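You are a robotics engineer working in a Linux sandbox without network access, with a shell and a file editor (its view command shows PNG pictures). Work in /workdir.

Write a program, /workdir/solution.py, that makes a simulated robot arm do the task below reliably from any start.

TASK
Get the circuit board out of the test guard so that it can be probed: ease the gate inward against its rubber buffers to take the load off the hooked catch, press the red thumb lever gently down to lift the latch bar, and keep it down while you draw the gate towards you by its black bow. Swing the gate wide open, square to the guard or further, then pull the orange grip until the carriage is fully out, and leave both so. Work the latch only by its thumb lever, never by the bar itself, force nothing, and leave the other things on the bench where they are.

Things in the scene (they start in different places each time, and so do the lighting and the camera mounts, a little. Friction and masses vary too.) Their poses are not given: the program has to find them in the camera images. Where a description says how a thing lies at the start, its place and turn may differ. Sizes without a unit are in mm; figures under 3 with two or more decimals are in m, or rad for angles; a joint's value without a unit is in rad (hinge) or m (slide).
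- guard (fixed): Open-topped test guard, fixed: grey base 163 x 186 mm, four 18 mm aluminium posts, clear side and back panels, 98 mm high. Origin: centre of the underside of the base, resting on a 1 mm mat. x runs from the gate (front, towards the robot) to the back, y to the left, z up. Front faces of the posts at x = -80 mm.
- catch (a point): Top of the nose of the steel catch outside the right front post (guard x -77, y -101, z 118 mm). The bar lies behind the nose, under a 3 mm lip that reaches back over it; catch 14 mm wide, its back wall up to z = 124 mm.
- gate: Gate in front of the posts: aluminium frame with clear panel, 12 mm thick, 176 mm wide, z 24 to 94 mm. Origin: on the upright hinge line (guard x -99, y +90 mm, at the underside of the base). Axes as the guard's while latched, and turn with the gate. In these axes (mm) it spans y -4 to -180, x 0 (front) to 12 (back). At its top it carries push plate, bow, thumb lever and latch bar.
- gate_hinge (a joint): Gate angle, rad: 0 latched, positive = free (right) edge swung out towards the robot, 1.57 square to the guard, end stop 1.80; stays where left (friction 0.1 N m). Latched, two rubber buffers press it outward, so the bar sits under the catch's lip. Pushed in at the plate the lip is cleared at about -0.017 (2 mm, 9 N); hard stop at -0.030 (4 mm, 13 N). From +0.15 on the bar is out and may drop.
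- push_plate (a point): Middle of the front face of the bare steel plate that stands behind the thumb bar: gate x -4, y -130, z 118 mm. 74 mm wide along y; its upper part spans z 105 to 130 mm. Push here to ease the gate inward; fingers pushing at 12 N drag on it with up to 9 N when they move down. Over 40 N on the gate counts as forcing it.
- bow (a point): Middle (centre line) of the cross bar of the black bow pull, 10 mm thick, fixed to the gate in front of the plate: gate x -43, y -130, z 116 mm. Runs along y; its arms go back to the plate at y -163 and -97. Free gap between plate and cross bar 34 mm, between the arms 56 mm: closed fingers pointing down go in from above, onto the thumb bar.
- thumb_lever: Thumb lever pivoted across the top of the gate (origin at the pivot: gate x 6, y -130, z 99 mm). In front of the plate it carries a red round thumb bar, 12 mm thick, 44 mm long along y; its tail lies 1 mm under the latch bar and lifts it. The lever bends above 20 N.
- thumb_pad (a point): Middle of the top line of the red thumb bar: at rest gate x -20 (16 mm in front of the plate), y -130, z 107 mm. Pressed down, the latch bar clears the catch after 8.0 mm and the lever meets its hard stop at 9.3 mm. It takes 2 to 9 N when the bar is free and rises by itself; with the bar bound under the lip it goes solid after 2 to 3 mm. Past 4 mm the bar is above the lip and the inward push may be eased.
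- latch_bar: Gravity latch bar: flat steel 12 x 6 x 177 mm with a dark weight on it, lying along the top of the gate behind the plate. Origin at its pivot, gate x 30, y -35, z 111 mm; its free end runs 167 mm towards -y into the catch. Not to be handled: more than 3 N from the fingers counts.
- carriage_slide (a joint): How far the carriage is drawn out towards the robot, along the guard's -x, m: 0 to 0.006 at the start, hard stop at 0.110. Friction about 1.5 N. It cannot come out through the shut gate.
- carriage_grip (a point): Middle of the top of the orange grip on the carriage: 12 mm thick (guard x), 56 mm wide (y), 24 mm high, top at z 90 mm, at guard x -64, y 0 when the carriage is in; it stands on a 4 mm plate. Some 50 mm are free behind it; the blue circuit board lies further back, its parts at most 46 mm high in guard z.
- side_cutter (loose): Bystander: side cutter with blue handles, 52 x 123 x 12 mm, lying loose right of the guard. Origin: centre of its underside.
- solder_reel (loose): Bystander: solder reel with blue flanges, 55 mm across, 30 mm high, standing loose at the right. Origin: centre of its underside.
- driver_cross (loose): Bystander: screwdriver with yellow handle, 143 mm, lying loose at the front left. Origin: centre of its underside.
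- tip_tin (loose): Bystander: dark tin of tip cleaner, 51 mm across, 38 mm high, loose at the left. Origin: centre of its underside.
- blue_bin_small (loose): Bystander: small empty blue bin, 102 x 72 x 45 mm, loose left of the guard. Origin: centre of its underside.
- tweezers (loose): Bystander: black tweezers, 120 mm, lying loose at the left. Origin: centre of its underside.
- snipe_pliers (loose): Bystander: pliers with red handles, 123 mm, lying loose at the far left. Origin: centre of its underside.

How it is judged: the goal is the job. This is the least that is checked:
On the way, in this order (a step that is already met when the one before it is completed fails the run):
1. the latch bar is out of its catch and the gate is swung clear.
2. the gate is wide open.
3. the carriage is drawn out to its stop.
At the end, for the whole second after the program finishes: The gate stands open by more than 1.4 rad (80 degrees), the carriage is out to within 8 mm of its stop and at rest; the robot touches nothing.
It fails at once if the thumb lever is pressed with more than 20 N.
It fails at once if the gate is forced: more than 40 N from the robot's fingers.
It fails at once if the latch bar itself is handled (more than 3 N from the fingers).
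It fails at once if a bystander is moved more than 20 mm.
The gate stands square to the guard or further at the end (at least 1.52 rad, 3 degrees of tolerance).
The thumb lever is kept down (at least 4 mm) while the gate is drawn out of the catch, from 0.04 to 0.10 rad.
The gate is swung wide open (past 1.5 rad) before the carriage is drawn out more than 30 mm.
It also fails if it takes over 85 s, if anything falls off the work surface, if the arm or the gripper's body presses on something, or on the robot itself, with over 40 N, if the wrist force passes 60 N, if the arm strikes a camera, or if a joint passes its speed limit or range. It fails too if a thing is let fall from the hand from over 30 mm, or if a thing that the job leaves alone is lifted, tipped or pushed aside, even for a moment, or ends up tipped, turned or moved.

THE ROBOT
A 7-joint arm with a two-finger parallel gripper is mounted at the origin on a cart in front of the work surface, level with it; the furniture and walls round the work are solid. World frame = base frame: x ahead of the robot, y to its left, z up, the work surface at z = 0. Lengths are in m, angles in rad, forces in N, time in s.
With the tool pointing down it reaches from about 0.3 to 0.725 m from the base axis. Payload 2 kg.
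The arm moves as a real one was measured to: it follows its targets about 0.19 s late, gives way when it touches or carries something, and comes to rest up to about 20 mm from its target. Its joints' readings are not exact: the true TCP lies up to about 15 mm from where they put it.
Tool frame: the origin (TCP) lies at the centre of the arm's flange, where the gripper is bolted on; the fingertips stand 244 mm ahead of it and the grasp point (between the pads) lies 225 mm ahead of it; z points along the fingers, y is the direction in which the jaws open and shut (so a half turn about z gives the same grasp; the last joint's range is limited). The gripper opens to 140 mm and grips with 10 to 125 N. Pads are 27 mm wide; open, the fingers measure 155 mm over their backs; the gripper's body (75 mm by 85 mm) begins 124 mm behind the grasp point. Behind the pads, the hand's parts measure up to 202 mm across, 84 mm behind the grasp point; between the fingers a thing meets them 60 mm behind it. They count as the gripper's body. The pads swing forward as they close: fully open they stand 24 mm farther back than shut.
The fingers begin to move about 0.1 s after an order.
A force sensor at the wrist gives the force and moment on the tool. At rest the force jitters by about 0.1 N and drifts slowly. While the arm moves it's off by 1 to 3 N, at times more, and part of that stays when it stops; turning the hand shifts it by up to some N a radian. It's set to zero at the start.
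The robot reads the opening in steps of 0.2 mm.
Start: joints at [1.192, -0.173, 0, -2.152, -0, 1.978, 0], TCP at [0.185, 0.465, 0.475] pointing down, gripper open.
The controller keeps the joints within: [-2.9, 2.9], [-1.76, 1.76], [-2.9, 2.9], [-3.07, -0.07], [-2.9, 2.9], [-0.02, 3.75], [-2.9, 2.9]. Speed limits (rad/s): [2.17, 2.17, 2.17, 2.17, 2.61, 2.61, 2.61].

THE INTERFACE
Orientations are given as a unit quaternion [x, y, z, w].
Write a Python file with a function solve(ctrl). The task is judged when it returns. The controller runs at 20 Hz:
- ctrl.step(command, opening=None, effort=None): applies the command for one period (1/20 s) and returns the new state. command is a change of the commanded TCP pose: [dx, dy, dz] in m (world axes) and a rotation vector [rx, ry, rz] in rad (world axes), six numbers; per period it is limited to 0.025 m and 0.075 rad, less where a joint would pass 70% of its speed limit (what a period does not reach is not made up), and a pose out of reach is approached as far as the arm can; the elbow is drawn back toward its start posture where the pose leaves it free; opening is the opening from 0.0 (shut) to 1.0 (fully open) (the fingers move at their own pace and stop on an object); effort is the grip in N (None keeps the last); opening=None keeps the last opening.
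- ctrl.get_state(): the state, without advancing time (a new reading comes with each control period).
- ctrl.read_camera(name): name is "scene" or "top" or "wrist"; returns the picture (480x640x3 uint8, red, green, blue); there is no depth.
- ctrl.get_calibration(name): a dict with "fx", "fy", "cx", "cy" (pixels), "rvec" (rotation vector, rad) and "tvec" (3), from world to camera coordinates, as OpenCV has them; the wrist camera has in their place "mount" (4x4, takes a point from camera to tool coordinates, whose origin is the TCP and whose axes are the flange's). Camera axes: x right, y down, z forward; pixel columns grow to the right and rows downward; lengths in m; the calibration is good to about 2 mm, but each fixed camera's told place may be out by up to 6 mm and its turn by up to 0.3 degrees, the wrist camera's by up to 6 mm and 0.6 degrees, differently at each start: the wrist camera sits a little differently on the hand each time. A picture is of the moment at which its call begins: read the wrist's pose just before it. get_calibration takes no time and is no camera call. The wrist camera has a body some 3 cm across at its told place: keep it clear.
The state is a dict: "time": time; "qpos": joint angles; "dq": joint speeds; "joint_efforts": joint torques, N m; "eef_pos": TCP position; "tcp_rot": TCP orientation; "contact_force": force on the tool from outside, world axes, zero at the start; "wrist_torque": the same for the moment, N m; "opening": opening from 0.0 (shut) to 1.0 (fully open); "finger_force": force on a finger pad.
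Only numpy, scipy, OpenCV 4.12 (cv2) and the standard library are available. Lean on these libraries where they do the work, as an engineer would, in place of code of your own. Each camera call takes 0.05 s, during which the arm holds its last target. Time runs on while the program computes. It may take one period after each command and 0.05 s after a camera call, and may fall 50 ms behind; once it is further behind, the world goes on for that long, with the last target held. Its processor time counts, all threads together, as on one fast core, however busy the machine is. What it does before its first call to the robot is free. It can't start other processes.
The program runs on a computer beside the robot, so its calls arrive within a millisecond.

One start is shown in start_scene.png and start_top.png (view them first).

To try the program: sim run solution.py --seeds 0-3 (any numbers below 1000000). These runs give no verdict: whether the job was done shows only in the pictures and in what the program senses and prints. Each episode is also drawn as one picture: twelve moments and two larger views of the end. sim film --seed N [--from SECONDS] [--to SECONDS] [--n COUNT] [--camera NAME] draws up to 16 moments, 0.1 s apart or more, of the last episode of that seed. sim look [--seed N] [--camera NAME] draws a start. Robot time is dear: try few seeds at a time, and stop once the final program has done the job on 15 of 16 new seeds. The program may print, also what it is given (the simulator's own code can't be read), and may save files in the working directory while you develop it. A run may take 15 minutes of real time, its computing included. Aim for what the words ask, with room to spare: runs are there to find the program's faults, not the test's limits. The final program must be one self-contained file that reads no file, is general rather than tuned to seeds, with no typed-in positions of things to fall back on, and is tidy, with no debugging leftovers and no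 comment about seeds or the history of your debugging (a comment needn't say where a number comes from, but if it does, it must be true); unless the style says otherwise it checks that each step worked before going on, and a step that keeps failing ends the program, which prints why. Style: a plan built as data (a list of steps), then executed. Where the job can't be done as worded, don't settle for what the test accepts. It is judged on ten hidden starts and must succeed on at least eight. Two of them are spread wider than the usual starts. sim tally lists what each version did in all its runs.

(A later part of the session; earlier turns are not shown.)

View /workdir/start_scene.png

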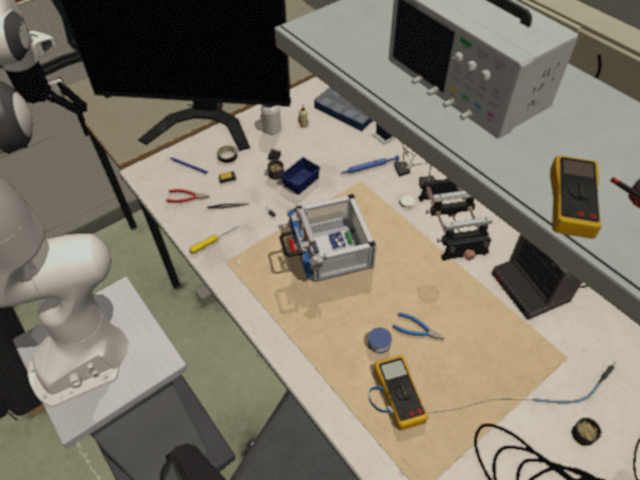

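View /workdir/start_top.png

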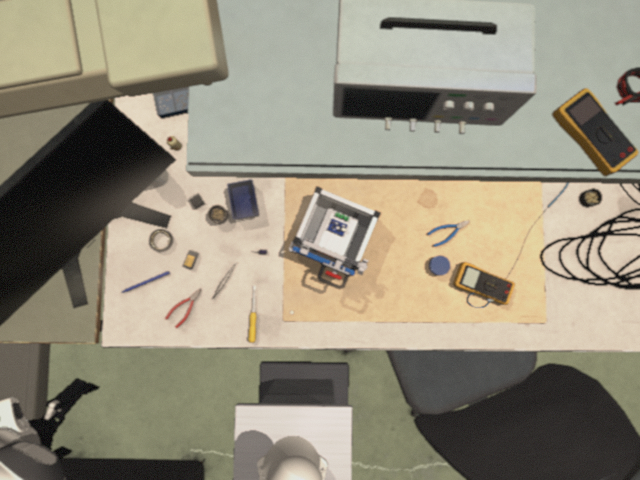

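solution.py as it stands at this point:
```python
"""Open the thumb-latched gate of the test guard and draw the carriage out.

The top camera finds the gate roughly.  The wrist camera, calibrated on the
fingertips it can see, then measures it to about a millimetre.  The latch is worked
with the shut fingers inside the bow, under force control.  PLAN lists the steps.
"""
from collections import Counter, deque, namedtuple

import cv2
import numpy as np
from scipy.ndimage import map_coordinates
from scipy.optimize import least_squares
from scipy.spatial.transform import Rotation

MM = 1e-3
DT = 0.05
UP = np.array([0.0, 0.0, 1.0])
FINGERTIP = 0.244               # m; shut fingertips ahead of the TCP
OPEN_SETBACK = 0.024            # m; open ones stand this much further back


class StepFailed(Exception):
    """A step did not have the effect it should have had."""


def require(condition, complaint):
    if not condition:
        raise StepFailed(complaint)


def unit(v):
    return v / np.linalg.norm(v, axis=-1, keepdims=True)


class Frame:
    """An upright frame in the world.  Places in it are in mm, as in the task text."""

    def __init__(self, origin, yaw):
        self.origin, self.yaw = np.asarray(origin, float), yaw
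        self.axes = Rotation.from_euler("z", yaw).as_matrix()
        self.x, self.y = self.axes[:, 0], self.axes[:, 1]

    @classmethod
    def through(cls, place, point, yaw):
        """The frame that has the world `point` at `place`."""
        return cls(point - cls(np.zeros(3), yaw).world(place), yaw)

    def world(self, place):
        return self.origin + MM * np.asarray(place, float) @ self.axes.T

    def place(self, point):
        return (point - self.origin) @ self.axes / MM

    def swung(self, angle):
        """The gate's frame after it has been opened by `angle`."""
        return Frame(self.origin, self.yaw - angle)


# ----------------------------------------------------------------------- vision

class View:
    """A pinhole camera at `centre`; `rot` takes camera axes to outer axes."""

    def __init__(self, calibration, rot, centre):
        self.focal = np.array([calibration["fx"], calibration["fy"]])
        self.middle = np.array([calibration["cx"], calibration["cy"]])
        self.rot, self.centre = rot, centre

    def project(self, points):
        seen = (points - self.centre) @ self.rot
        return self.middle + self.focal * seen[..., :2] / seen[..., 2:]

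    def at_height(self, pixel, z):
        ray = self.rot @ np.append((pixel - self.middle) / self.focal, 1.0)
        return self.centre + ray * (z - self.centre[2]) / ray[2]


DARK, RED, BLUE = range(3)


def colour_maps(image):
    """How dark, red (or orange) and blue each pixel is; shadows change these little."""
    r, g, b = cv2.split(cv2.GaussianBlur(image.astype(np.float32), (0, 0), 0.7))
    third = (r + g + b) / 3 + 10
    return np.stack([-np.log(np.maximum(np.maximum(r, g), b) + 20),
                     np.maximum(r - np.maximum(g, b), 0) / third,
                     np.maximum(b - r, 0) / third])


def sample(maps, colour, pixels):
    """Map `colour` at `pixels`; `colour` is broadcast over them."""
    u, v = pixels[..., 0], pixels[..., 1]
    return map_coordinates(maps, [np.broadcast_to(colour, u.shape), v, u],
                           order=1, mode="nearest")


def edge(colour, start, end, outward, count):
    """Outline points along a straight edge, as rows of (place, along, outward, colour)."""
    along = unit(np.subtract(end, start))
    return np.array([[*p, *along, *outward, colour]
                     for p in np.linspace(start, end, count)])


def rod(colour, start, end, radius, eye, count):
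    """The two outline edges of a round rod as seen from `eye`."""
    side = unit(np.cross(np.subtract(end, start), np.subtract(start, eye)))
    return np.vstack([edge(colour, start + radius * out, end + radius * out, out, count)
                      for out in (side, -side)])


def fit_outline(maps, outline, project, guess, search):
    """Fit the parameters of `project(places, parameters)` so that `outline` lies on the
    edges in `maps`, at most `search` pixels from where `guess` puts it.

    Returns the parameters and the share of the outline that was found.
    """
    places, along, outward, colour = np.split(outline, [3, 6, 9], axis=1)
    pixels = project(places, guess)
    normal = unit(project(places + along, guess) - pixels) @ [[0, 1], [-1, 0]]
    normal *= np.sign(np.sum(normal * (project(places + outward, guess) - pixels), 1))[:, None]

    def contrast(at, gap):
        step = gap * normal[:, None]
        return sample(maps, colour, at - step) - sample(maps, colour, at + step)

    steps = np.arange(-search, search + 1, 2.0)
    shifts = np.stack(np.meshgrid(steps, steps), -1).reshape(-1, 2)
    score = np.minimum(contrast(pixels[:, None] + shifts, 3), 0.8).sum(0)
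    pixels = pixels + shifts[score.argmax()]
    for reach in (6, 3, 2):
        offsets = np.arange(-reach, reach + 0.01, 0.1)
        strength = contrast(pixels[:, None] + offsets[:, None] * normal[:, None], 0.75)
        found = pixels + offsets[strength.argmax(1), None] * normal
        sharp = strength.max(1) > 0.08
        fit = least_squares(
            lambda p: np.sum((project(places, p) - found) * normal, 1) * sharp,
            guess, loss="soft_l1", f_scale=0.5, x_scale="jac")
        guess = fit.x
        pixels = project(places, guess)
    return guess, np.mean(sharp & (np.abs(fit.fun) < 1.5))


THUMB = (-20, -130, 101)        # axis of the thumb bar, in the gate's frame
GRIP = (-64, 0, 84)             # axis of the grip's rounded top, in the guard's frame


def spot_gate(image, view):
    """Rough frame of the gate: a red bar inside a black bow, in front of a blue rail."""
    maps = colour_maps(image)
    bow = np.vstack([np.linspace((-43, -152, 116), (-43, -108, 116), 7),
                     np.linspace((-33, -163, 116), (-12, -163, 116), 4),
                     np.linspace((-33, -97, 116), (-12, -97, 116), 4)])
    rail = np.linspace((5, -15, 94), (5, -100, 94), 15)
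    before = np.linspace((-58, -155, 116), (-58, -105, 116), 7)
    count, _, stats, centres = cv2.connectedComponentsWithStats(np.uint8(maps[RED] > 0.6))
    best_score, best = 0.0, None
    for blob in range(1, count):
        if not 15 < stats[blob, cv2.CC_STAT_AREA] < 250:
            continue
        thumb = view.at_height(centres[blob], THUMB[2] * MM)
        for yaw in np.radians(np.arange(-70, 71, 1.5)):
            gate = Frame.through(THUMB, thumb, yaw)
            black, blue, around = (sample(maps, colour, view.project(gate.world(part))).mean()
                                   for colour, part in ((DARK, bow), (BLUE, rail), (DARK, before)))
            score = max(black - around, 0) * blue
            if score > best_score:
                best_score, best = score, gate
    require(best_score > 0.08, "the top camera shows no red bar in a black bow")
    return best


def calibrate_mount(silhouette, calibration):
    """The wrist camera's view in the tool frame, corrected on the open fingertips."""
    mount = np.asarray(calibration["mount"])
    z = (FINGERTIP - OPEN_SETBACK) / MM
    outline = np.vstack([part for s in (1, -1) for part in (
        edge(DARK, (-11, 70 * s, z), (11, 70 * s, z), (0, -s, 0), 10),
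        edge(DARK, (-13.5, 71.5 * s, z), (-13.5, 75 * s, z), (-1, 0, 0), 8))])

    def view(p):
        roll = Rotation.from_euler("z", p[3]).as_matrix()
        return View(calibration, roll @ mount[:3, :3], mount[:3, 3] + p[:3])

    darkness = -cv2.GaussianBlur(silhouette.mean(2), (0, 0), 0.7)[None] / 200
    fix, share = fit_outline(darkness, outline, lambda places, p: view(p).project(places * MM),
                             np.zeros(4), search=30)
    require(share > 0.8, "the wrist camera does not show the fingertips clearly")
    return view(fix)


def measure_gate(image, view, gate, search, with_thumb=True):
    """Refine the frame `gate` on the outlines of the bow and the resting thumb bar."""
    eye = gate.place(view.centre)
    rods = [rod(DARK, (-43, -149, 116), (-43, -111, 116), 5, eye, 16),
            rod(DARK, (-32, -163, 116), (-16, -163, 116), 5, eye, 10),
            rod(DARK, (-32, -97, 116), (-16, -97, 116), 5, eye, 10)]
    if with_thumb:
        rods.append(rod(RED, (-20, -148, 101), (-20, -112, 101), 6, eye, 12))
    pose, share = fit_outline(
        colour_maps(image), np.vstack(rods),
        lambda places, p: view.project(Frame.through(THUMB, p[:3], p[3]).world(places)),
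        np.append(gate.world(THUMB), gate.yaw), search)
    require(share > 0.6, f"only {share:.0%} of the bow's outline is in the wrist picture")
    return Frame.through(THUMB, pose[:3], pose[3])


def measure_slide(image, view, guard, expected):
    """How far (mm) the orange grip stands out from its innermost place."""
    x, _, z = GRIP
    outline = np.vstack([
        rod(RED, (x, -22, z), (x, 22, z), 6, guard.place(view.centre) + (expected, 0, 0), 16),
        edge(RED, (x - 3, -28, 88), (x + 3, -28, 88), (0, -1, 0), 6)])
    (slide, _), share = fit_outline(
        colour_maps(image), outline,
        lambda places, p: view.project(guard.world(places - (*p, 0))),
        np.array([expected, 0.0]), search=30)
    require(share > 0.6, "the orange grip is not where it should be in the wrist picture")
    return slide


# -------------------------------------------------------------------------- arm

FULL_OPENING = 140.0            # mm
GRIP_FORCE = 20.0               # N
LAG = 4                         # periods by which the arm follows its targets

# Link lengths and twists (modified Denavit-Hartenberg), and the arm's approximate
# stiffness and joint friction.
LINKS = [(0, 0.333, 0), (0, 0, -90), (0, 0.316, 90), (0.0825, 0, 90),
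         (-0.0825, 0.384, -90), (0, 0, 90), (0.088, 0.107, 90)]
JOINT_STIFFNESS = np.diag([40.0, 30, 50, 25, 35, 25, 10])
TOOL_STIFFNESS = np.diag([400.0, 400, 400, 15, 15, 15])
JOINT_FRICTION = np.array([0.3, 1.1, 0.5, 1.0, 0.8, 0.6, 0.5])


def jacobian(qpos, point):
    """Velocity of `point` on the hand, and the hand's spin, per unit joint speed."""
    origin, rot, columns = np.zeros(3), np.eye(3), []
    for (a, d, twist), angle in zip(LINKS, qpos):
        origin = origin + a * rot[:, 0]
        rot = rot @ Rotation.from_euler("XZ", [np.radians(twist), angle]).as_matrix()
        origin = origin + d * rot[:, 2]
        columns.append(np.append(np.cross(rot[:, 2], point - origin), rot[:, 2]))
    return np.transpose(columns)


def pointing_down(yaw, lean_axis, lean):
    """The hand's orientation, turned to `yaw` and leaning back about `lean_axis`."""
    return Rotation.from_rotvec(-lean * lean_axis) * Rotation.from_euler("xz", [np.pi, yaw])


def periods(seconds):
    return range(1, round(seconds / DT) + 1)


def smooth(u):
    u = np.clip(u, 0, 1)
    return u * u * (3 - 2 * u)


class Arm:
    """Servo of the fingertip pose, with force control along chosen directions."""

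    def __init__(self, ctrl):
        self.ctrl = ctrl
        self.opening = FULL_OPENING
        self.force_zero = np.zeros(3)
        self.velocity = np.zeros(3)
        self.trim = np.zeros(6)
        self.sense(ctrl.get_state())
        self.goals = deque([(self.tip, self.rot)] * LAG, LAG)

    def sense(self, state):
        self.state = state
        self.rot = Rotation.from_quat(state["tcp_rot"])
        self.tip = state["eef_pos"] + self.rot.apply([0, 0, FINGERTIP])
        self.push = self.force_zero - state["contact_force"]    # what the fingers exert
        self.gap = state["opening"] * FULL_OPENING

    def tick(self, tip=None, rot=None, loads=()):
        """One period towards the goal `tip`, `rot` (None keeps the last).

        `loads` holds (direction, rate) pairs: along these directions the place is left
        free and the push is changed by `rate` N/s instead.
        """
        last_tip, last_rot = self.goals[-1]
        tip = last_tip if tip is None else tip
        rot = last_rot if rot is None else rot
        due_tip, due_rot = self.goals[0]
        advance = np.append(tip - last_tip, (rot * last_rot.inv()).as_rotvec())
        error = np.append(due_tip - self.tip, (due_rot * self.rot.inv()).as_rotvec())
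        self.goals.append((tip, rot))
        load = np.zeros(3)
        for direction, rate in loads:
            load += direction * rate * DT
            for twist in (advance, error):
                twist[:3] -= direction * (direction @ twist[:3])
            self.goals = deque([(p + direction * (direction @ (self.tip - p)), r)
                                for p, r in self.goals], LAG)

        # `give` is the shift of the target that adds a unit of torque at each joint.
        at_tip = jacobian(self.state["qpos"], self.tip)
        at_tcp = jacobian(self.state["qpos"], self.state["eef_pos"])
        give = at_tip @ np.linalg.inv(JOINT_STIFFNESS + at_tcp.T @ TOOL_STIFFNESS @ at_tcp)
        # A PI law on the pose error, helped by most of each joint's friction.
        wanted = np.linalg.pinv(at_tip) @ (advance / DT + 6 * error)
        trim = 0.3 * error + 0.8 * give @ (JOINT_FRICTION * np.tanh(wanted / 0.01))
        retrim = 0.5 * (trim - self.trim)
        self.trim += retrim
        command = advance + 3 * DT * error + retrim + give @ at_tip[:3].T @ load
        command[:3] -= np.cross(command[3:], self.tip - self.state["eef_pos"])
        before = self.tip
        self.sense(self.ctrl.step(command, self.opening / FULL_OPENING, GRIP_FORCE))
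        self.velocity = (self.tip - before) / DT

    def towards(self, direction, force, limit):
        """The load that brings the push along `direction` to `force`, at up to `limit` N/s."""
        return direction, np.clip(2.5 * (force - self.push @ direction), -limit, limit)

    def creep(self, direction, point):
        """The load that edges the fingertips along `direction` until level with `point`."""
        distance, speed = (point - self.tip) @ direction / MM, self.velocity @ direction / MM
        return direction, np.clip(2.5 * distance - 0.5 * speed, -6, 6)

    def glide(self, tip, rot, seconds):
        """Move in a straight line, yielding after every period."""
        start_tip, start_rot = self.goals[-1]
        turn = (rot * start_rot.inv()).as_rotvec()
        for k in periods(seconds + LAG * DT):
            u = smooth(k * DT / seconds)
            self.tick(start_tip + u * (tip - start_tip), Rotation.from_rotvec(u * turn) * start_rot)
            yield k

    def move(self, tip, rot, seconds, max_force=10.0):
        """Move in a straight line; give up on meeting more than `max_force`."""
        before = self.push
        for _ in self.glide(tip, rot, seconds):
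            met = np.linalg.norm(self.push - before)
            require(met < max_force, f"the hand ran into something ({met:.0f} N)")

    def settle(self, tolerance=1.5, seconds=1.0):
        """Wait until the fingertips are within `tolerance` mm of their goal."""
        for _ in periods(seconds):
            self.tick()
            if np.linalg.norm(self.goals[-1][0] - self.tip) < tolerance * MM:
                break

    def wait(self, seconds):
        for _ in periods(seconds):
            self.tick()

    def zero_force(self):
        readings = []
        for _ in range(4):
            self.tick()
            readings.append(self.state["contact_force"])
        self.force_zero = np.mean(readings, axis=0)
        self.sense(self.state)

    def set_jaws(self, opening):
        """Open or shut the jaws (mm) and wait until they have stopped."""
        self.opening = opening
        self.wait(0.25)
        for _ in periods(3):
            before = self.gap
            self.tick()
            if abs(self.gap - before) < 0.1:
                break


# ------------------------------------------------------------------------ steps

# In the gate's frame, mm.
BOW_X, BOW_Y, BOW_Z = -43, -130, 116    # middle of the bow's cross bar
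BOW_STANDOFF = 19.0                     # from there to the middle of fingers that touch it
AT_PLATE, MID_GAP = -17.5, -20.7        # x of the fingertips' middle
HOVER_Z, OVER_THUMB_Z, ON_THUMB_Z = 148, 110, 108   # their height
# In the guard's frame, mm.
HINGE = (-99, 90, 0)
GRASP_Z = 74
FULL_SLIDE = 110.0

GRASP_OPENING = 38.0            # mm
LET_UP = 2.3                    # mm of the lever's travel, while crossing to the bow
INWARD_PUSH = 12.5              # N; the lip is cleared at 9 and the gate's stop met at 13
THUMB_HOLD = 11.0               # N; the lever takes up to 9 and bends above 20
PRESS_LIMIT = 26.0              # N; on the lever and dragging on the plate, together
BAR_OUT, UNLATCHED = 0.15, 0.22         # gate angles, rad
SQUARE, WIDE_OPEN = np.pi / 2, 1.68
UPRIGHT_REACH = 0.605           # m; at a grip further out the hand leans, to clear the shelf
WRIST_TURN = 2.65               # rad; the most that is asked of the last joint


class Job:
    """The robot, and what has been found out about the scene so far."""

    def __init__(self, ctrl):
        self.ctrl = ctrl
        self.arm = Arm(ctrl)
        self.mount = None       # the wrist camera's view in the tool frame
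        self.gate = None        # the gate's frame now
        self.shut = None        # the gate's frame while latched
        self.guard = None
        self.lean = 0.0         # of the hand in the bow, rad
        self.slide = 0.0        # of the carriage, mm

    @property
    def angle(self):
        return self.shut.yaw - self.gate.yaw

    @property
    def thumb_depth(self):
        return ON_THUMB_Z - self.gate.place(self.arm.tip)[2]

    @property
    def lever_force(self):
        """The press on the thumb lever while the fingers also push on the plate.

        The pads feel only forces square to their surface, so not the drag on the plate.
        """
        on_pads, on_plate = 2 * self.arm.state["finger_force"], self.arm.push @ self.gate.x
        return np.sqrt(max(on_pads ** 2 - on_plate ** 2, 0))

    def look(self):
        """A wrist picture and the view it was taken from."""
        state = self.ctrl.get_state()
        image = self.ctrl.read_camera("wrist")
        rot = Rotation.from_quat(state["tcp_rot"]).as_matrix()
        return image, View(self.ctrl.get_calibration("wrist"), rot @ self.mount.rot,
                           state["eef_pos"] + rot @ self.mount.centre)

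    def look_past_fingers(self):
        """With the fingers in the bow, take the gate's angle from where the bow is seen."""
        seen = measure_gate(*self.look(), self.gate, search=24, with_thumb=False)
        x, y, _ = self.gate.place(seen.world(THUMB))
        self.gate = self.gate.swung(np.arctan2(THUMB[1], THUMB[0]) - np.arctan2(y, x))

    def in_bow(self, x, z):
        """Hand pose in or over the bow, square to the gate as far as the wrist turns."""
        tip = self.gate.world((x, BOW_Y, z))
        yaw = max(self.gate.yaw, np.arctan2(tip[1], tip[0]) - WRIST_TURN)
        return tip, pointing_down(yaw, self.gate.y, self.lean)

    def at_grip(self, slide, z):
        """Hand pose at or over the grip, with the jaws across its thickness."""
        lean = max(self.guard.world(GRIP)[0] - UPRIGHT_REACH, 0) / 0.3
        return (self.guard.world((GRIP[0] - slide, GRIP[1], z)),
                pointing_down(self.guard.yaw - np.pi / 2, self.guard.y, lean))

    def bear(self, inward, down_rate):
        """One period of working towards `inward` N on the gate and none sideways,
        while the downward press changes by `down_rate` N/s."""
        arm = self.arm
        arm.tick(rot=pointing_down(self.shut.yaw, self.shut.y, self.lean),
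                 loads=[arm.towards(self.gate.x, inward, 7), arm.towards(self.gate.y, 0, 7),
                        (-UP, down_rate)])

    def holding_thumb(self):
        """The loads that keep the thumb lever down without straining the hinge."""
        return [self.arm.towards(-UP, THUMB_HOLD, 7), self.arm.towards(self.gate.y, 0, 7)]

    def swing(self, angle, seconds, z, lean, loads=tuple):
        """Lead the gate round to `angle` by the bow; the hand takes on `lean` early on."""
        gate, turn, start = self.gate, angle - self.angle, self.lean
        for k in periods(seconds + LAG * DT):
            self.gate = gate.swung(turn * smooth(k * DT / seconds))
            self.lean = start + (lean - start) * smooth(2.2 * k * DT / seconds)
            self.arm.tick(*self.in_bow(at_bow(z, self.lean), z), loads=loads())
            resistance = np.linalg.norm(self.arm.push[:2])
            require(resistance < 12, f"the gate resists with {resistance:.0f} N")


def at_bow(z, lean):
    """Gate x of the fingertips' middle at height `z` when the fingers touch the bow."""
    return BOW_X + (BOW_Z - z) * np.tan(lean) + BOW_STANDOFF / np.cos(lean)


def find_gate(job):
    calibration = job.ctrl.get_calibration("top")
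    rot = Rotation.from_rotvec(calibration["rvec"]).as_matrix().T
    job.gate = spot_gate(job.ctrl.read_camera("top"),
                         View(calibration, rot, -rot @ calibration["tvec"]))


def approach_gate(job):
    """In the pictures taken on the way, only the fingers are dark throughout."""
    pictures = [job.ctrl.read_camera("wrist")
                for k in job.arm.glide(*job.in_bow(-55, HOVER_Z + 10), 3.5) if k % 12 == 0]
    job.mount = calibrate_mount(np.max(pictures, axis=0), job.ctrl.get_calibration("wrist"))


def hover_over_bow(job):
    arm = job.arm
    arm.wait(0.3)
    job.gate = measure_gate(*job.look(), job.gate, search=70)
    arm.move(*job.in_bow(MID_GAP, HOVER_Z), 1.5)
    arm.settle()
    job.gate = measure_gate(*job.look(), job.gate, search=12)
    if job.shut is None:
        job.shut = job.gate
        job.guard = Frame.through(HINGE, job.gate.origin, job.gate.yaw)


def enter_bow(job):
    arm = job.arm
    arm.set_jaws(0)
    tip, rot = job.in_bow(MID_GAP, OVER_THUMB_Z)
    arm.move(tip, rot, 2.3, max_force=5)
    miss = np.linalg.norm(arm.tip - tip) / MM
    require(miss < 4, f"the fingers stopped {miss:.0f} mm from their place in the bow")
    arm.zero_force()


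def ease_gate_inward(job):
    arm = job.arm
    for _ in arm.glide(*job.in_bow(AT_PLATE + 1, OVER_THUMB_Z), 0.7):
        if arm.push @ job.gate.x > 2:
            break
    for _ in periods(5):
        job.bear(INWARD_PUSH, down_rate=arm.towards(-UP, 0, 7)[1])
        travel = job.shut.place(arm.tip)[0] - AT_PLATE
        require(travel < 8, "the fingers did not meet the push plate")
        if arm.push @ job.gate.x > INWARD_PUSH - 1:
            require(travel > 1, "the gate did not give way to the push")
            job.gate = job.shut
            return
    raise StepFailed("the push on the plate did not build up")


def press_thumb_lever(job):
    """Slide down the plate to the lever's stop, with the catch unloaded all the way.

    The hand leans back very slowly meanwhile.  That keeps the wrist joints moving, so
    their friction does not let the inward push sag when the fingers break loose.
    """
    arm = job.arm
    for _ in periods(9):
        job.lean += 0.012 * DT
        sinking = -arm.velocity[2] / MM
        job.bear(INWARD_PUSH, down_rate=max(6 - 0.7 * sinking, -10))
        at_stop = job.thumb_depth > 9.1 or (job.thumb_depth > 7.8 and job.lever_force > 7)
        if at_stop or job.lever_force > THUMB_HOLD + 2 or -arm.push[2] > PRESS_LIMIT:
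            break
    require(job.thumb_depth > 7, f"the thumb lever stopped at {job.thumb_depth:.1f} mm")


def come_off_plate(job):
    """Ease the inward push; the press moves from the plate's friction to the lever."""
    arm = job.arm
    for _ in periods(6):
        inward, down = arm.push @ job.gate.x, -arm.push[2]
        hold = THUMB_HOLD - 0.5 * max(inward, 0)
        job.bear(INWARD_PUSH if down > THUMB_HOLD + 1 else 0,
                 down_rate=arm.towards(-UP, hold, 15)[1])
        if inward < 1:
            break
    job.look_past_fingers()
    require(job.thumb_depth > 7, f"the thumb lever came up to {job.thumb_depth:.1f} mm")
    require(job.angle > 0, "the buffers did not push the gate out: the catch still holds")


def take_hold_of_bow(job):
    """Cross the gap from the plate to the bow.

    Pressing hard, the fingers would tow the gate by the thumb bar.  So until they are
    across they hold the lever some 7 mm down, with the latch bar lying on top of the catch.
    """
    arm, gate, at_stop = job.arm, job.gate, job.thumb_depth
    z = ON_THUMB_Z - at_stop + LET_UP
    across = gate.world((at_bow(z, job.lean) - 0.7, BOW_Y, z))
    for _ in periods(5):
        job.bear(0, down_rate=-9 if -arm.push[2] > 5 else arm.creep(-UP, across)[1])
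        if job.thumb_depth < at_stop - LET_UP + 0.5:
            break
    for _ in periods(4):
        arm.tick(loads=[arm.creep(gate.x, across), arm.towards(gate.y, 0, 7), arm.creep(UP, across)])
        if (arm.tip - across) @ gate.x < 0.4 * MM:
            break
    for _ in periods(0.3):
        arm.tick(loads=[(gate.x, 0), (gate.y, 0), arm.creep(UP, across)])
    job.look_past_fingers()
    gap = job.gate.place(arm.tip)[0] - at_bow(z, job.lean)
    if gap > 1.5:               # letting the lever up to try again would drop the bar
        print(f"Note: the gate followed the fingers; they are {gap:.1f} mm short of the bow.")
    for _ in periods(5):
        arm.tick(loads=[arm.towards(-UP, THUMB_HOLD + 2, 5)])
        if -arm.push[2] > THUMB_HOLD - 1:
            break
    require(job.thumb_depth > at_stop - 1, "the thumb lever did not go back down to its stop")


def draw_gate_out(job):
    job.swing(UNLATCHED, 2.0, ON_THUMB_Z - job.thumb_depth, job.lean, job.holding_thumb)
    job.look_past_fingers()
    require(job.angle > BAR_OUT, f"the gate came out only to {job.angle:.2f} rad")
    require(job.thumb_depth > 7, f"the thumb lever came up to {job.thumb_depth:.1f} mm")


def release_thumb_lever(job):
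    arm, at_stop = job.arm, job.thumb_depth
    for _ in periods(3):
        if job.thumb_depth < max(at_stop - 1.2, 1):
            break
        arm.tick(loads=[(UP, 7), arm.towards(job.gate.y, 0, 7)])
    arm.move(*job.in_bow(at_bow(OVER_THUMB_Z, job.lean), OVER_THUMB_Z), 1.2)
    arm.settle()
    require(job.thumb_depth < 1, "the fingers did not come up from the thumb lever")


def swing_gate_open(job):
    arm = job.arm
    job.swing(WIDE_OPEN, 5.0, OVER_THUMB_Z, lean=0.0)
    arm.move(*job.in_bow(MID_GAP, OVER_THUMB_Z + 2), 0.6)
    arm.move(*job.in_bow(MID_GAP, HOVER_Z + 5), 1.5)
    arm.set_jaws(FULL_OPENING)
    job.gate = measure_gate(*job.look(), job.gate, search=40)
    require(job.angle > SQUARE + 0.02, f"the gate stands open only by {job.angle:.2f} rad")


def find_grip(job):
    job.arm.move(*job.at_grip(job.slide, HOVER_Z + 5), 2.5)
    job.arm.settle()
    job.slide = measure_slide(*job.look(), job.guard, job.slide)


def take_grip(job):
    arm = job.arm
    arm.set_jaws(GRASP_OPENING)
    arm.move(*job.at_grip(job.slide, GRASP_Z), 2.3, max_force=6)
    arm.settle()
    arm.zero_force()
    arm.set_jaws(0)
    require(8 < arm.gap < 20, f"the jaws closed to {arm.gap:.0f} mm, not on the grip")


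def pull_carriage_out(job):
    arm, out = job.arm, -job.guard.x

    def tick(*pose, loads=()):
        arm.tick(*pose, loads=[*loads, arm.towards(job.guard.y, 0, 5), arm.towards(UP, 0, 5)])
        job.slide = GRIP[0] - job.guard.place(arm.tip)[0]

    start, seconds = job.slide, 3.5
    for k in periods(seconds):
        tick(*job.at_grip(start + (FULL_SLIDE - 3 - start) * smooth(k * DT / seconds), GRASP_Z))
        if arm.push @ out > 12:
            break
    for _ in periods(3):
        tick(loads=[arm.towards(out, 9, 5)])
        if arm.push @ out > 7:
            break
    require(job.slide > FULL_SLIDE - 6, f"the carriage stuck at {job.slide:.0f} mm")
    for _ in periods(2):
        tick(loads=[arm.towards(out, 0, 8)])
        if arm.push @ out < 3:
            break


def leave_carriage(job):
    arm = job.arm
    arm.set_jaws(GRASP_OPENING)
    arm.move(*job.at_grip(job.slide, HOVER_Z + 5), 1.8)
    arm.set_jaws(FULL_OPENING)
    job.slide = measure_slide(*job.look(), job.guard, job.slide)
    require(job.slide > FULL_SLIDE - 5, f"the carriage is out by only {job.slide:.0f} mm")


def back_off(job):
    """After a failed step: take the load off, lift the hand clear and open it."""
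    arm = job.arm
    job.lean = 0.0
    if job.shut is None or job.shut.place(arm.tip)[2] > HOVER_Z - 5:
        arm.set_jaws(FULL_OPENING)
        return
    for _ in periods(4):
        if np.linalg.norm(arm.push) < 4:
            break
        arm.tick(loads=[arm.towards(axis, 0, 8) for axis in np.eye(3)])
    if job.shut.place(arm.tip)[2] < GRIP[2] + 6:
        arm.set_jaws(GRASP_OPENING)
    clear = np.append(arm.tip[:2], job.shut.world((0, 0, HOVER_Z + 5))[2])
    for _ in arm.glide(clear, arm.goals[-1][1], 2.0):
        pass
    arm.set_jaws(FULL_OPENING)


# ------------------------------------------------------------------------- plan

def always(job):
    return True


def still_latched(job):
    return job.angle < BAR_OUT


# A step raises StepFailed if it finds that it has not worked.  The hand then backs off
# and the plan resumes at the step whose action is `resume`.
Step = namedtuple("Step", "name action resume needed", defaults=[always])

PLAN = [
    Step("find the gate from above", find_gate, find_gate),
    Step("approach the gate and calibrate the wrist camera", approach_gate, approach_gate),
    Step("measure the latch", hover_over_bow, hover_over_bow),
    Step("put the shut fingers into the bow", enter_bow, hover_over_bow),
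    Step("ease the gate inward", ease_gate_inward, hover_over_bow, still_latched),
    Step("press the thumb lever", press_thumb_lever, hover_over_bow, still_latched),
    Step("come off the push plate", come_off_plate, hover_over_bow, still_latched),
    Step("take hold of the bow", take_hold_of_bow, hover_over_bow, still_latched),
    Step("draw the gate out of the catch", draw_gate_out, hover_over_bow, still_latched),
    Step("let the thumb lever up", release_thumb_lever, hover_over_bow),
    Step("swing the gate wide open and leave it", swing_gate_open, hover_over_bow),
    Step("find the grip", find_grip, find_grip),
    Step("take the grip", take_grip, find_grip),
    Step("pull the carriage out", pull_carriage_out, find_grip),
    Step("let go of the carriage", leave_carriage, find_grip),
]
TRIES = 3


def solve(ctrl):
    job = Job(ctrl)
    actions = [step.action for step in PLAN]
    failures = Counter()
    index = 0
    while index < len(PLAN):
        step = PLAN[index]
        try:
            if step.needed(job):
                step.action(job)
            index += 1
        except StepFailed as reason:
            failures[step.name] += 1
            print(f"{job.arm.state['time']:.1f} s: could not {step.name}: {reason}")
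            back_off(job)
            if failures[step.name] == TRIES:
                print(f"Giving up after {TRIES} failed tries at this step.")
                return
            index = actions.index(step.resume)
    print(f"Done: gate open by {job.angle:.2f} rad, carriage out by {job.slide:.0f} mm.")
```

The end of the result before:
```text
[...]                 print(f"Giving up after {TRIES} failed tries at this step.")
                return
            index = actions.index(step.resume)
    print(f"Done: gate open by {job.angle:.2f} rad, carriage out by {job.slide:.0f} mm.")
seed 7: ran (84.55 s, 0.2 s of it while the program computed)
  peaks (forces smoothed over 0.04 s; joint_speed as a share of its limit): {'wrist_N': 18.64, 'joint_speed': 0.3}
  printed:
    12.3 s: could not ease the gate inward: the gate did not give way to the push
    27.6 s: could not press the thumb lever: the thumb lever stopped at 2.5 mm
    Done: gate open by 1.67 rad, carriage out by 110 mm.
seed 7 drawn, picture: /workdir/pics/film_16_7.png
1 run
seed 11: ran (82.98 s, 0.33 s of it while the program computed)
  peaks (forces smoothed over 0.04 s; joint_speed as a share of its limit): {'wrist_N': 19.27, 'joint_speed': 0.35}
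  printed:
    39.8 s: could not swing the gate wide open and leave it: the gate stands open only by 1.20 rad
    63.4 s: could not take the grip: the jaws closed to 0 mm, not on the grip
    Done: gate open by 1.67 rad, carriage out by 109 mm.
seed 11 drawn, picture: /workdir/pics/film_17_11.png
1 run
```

```bash
cd /workdir; python3 - <<'E'
s=open('solution.py').read()
s=s.replace("        arm.tick(loads=[arm.creep(gate.x, across), arm.towards(gate.y, 0, 7), arm.creep(UP, across)])","        arm.tick(loads=[arm.creep(gate.x, across), arm.towards(gate.y, 0, 7),\n                        arm.creep(UP, across)])")
s=s.replace("# letting the lever up to try again would drop the bar","# no retry: it would let the lever up with the bar in the catch")
open('solution.py','w').write(s)
E
sed -n 1,35p solution.py; sim run solution.py --seeds 100-107
```

```text
"""Open the thumb-latched gate of the test guard and draw the carriage out.

The top camera finds the gate roughly.  The wrist camera, calibrated on the
fingertips it can see, then measures it to about a millimetre.  The latch is worked
with the shut fingers inside the bow, under force control.  PLAN lists the steps.
"""
from collections import Counter, deque, namedtuple

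import cv2
import numpy as np
from scipy.ndimage import map_coordinates
from scipy.optimize import least_squares
from scipy.spatial.transform import Rotation

MM = 1e-3
DT = 0.05
UP = np.array([0.0, 0.0, 1.0])
FINGERTIP = 0.244               # m; shut fingertips ahead of the TCP
OPEN_SETBACK = 0.024            # m; open ones stand this much further back


class StepFailed(Exception):
    """A step did not have the effect it should have had."""


def require(condition, complaint):
    if not condition:
        raise StepFailed(complaint)


def unit(v):
    return v / np.linalg.norm(v, axis=-1, keepdims=True)


class Frame:
seed 100: ran (57.19 s, 0.14 s of it while the program computed)
  peaks (forces smoothed over 0.04 s; joint_speed as a share of its limit): {'wrist_N': 19.57, 'joint_speed': 0.3}
  printed:
    Done: gate open by 1.68 rad, carriage out by 110 mm.
seed 101: ran (59.14 s, 0.24 s of it while the program computed)
  peaks (forces smoothed over 0.04 s; joint_speed as a share of its limit): {'wrist_N': 19.85, 'joint_speed': 0.29}
  printed:
    Done: gate open by 1.68 rad, carriage out by 110 mm.
seed 102: ran (57.18 s, 0.17 s of it while the program computed)
  peaks (forces smoothed over 0.04 s; joint_speed as a share of its limit): {'wrist_N': 19.24, 'joint_speed': 0.28}
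  printed:
    Done: gate open by 1.68 rad, carriage out by 109 mm.
seed 103: ran (57.03 s, 0.23 s of it while the program computed)
  peaks (forces smoothed over 0.04 s; joint_speed as a share of its limit): {'wrist_N': 18.44, 'joint_speed': 0.32}
  printed:
    Done: gate open by 1.68 rad, carriage out by 110 mm.
seed 104: ran (57.14 s, 0.14 s of it while the program computed)
  peaks (forces smoothed over 0.04 s; joint_speed as a share of its limit): {'wrist_N': 19.0, 'joint_speed': 0.28}
  printed:
    Done: gate open by 1.68 rad, carriage out by 109 mm.
seed 105: ran (57.86 s, 0.21 s of it while the program computed)
  peaks (forces smoothed over 0.04 s; joint_speed as a share of its limit): {'wrist_N': 19.35, 'joint_speed': 0.27}
  printed:
    Done: gate open by 1.67 rad, carriage out by 110 mm.
seed 106: ran (57.24 s, 0.19 s of it while the program computed)
  peaks (forces smoothed over 0.04 s; joint_speed as a share of its limit): {'wrist_N': 19.03, 'joint_speed': 0.25}
  printed:
    Done: gate open by 1.67 rad, carriage out by 110 mm.
seed 107: ran (57.94 s, 0.24 s of it while the program computed)
  peaks (forces smoothed over 0.04 s; joint_speed as a share of its limit): {'wrist_N': 20.18, 'joint_speed': 0.3}
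  printed:
    Done: gate open by 1.68 rad, carriage out by 110 mm.
seed 100 drawn, picture: /workdir/pics/film_25_100.png
seed 101 drawn, picture: /workdir/pics/film_25_101.png
seed 102 drawn, picture: /workdir/pics/film_25_102.png
seed 103 drawn, picture: /workdir/pics/film_25_103.png
seed 104 drawn, picture: /workdir/pics/film_25_104.png
seed 105 drawn, picture: /workdir/pics/film_25_105.png
seed 106 drawn, picture: /workdir/pics/film_25_106.png
seed 107 drawn, picture: /workdir/pics/film_25_107.png
8 run
```

```bash
cd /workdir; sim run solution.py --seeds 108-115 | grep -v -e drawn -e printed; python3 -c "
import cv2,glob,numpy as np
I=[]
for s in range(100,116):
    im=cv2.imread(sorted(glob.glob(f'pics/film_*_{s}.png'))[-1])
    a=cv2.resize(im[675:1125,:600],(320,240));b=cv2.resize(im[820:1010,730:1110],(320,160))
    I.append(cv2.putText(np.vstack([a,b]),str(s),(270,20),0,.6,(0,0,255),2))
I+=[I[0]*0]*2
cv2.imwrite('m.png',np.vstack([np.hstack(I[k:k+6]) for k in (0,6,12)]))"
```

View /workdir/m.png

```text
seed 108: ran (58.12 s, 0.17 s of it while the program computed)
  peaks (forces smoothed over 0.04 s; joint_speed as a share of its limit): {'wrist_N': 19.64, 'joint_speed': 0.28}
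    Done: gate open by 1.66 rad, carriage out by 109 mm.
seed 109: ran (57.11 s, 0.21 s of it while the program computed)
  peaks (forces smoothed over 0.04 s; joint_speed as a share of its limit): {'wrist_N': 18.07, 'joint_speed': 0.27}
    Done: gate open by 1.68 rad, carriage out by 109 mm.
seed 110: ran (57.45 s, 0.2 s of it while the program computed)
  peaks (forces smoothed over 0.04 s; joint_speed as a share of its limit): {'wrist_N': 18.4, 'joint_speed': 0.35}
    Done: gate open by 1.68 rad, carriage out by 110 mm.
seed 111: ran (58.93 s, 0.23 s of it while the program computed)
  peaks (forces smoothed over 0.04 s; joint_speed as a share of its limit): {'wrist_N': 19.99, 'joint_speed': 0.28}
    Done: gate open by 1.67 rad, carriage out by 110 mm.
seed 112: ran (56.41 s, 0.11 s of it while the program computed)
  peaks (forces smoothed over 0.04 s; joint_speed as a share of its limit): {'wrist_N': 20.04, 'joint_speed': 0.25}
    Done: gate open by 1.67 rad, carriage out by 110 mm.
seed 113: ran (57.18 s, 0.13 s of it while the program computed)
  peaks (forces smoothed over 0.04 s; joint_speed as a share of its limit): {'wrist_N': 19.0, 'joint_speed': 0.28}
    Done: gate open by 1.69 rad, carriage out by 109 mm.
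seed 114: ran (57.71 s, 0.06 s of it while the program computed)
  peaks (forces smoothed over 0.04 s; joint_speed as a share of its limit): {'wrist_N': 19.14, 'joint_speed': 0.39}
    Done: gate open by 1.68 rad, carriage out by 110 mm.
seed 115: ran (56.93 s, 0.18 s of it while the program computed)
  peaks (forces smoothed over 0.04 s; joint_speed as a share of its limit): {'wrist_N': 17.76, 'joint_speed': 0.34}
    Done: gate open by 1.68 rad, carriage out by 110 mm.
8 run
```

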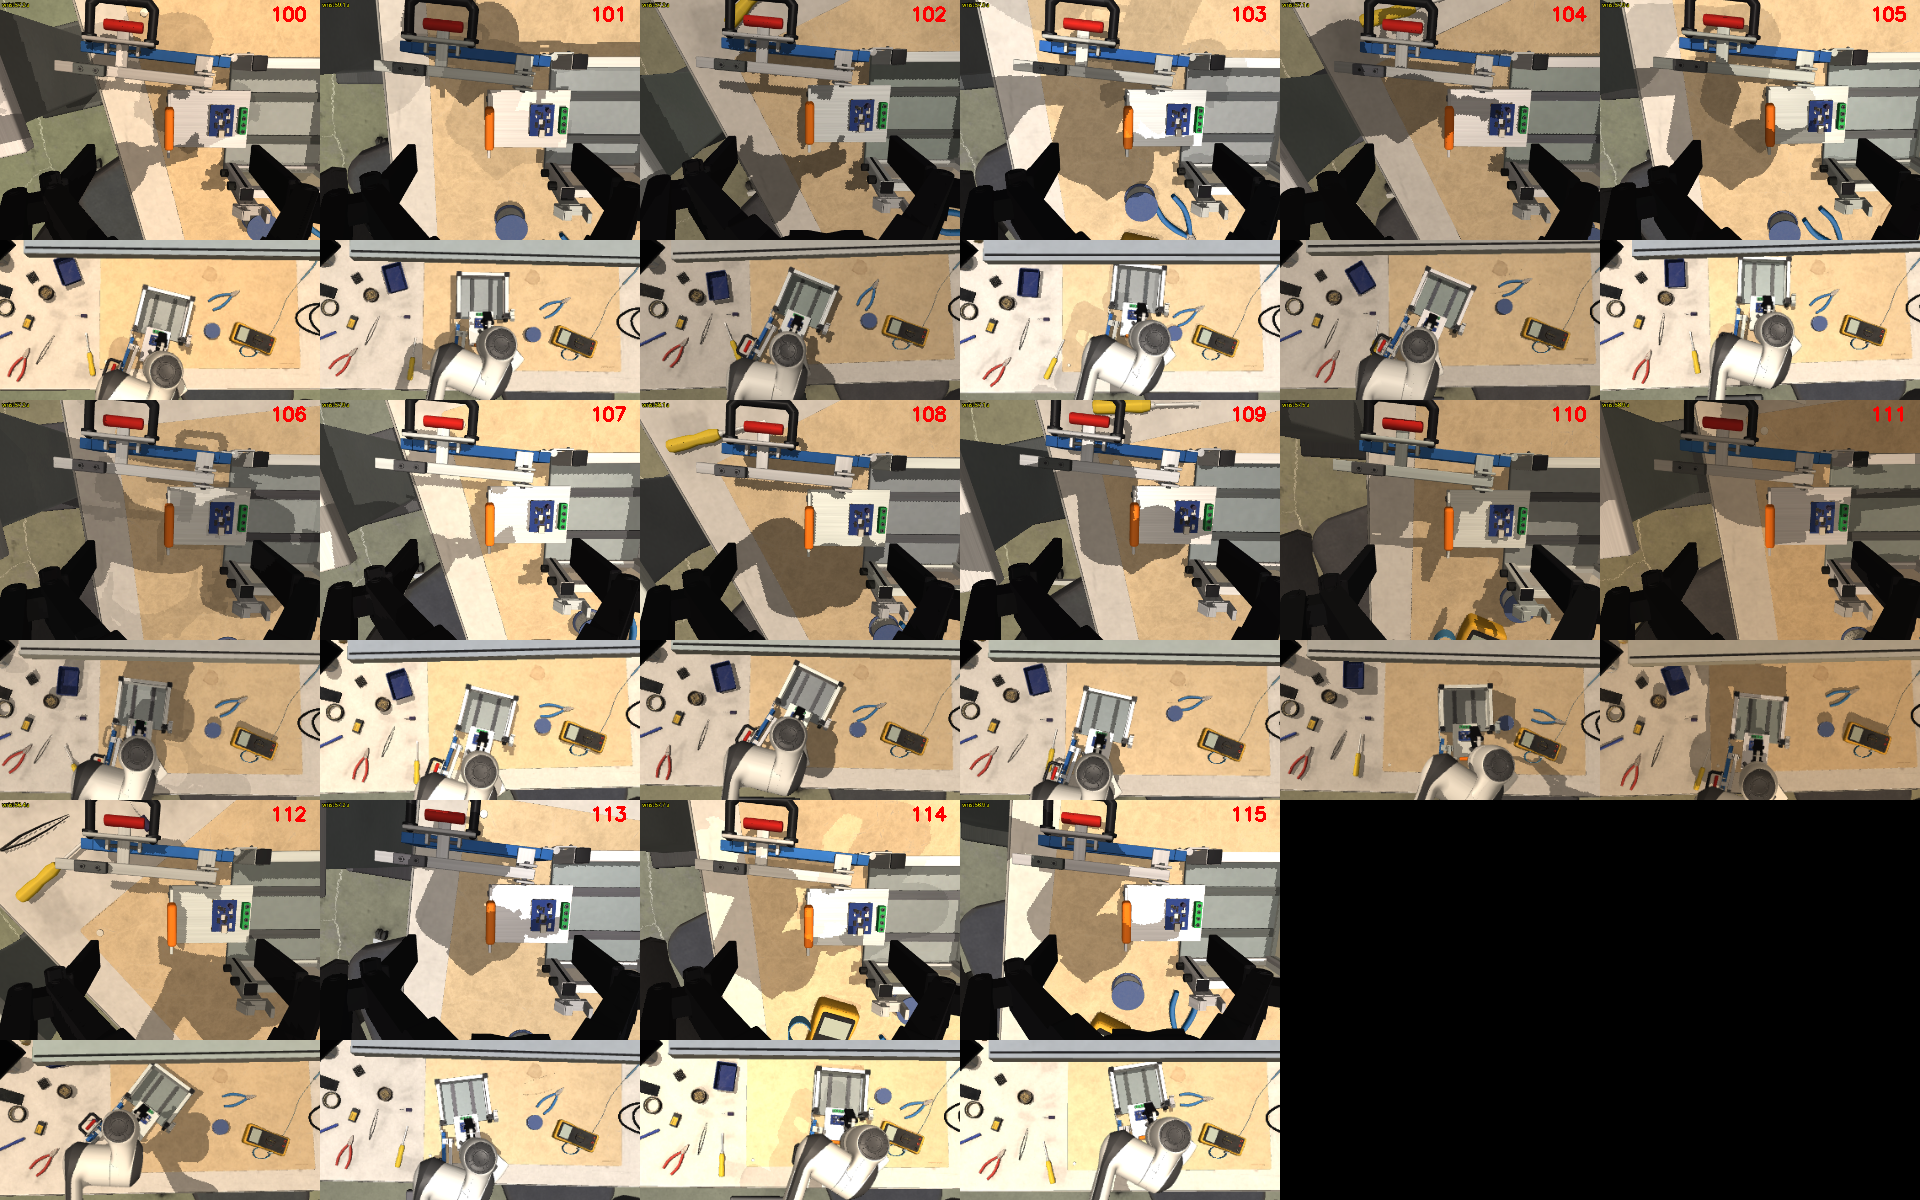

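```bash
cd /workdir; python3 -c "
import cv2,glob,numpy as np
R=[]
for s in (102,104,108,109,112,103):
    im=cv2.imread(sorted(glob.glob(f'pics/film_*_{s}.png'))[-1])
    z=lambda a:cv2.resize(a[65:185,60:230],None,fx=2.8,fy=2.8,interpolation=cv2.INTER_CUBIC)
    R.append(np.hstack([z(im[0:225,0:300]),z(im[450:675,900:1200])]))
cv2.imwrite('m.png',np.vstack([np.hstack(R[k:k+2]) for k in (0,2,4)]))"
(cat solution.py; echo "TAG='c'"; cat wrap2.py) > fc.py; sim run fc.py --seeds 107; python3 -c "
import pickle,numpy as np
np.set_printoptions(precision=1,suppress=True)
for tag in 'ca':
  L=[s for s,_ in pickle.load(open(f'd/run_{tag}.pkl','rb'))[1]]
  t=np.array([s['time'] for s in L]);F=np.array([s['contact_force'] for s in L]);ff=2*np.array([s['finger_force'] for s in L])
  F=F-F[(t>9.6)&(t<9.9)].mean(0);m=t<(35 if tag=='c' else 58);k=np.linalg.norm(F*m[:,None],axis=1).argmax()
  print(tag,'peak at',round(t[k],2),F[k],'max Fz',F[m,2].max().round(1),'max lever est',np.sqrt(np.maximum(ff**2-F[:,0]**2-F[:,1]**2,0))[m].max().round(1))
"; sim tally | tail -22
```

View /workdir/m.png

```text
seed 107: ran (57.63 s, 0.08 s of it while the program computed)
  peaks (forces smoothed over 0.04 s; joint_speed as a share of its limit): {'wrist_N': 19.55, 'joint_speed': 0.3}
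  printed:
    Done: gate open by 1.67 rad, carriage out by 110 mm.
seed 107 drawn, picture: /workdir/pics/film_34_107.png
1 run
c peak at 16.48 [-13.    3.9  16.1] max Fz 16.1 max lever est 13.4
a peak at 44.55 [-9.9  7.4 14.8] max Fz 14.8 max lever est 13.7
versions 1-2: 2 runs
version 3, p2.py: 1 runs, on seeds 0; peak wrist force 2 N, highest fall 0 mm, largest shift of a thing to be left alone 0 mm
version 4, dev.py: 1 runs, on seeds 0; peak wrist force 22 N, highest fall 0 mm, largest shift of a thing to be left alone 0 mm
version 5, dev.py: 1 runs, on seeds 1; peak wrist force 17 N, highest fall 0 mm, largest shift of a thing to be left alone 0 mm
version 6, dev.py: 1 runs, on seeds 1; peak wrist force 20 N, highest fall 0 mm, largest shift of a thing to be left alone 0 mm
version 7, dev.py: 1 runs, on seeds 1; peak wrist force 19 N, highest fall 0 mm, largest shift of a thing to be left alone 0 mm
version 8, dev.py: 4 runs, on seeds 2-5; peak wrist force 19 N, highest fall 0 mm, largest shift of a thing to be left alone 0 mm
version 9, dev.py: 1 runs, on seeds 5; peak wrist force 19 N, highest fall 0 mm, largest shift of a thing to be left alone 0 mm
version 10, dev.py: 3 runs, on seeds 4-5,13; peak wrist force 19 N, highest fall 0 mm, largest shift of a thing to be left alone 0 mm
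version 11, fa.py: 1 runs, on seeds 7; peak wrist force 19 N, highest fall 0 mm, largest shift of a thing to be left alone 0 mm
version 12, fb.py: 1 runs, on seeds 11; peak wrist force 19 N, highest fall 0 mm, largest shift of a thing to be left alone 0 mm
version 13, solution.py as it stands: 16 runs, on seeds 100-115; peak wrist force 20 N, highest fall 0 mm, largest shift of a thing to be left alone 0 mm
version 14, fc.py: 1 runs, on seeds 107; peak wrist force 20 N, highest fall 0 mm, largest shift of a thing to be left alone 0 mm
```

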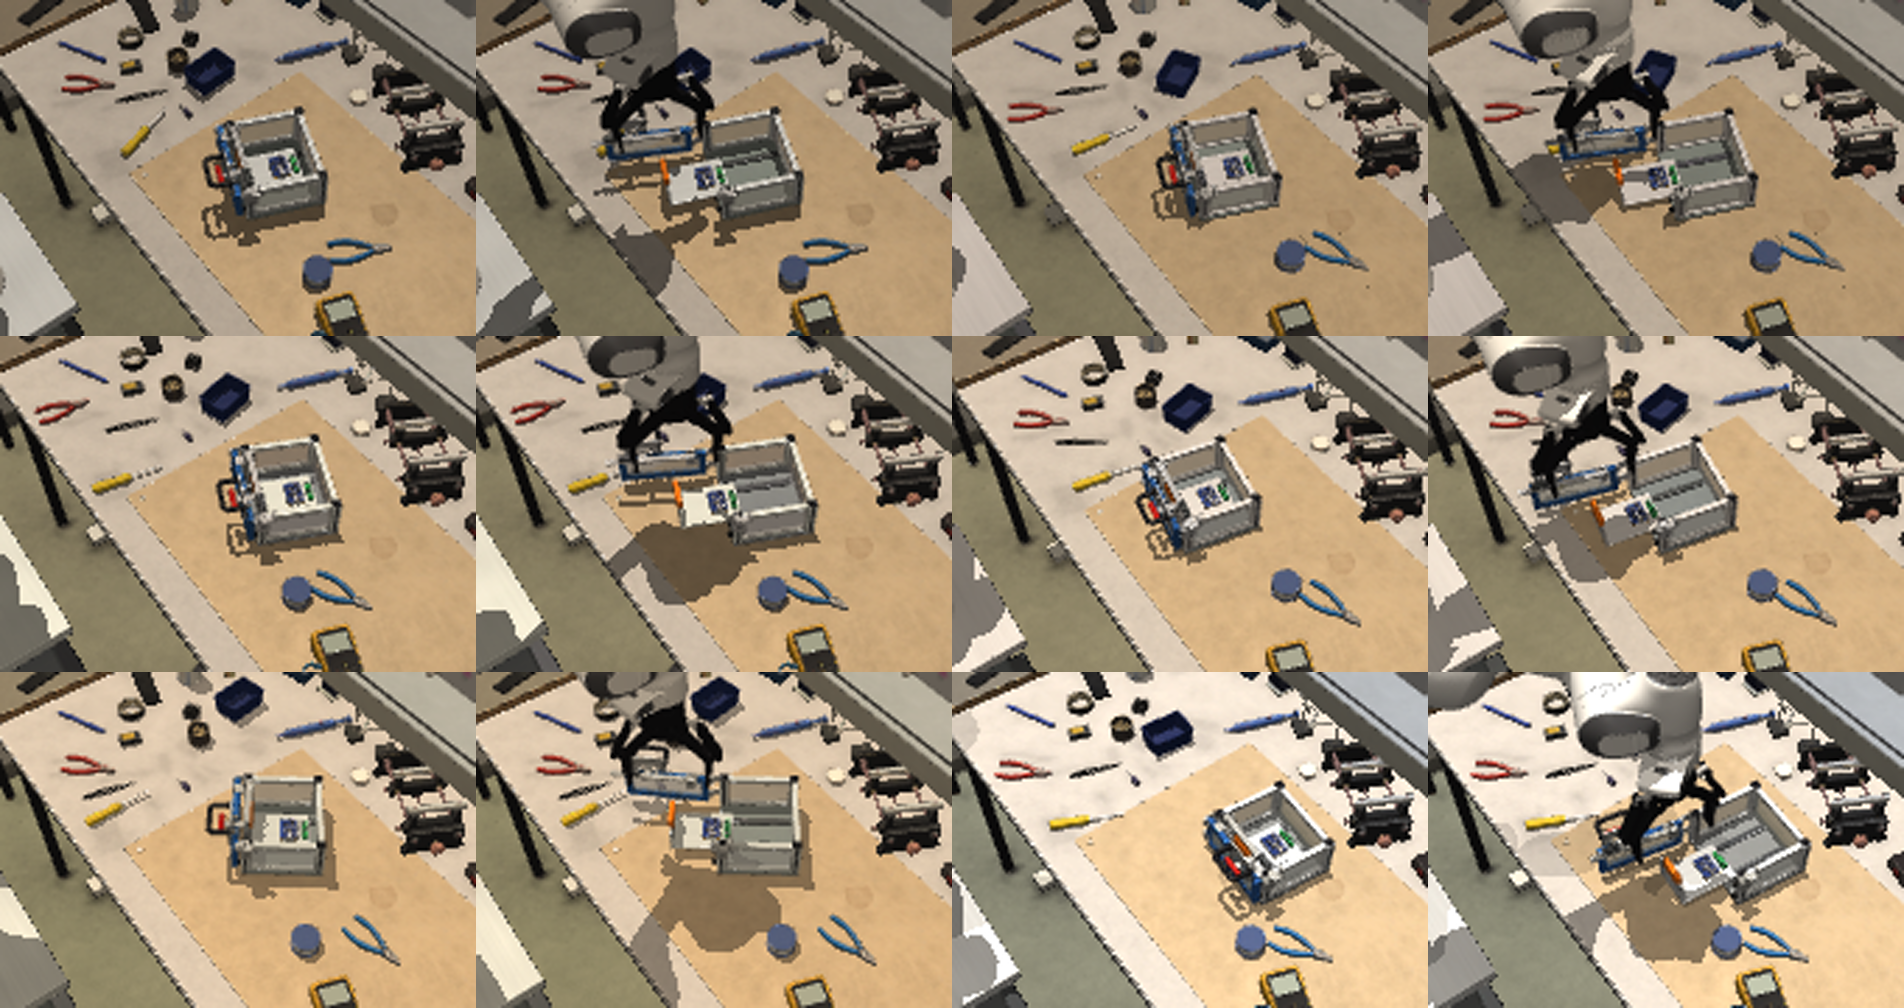

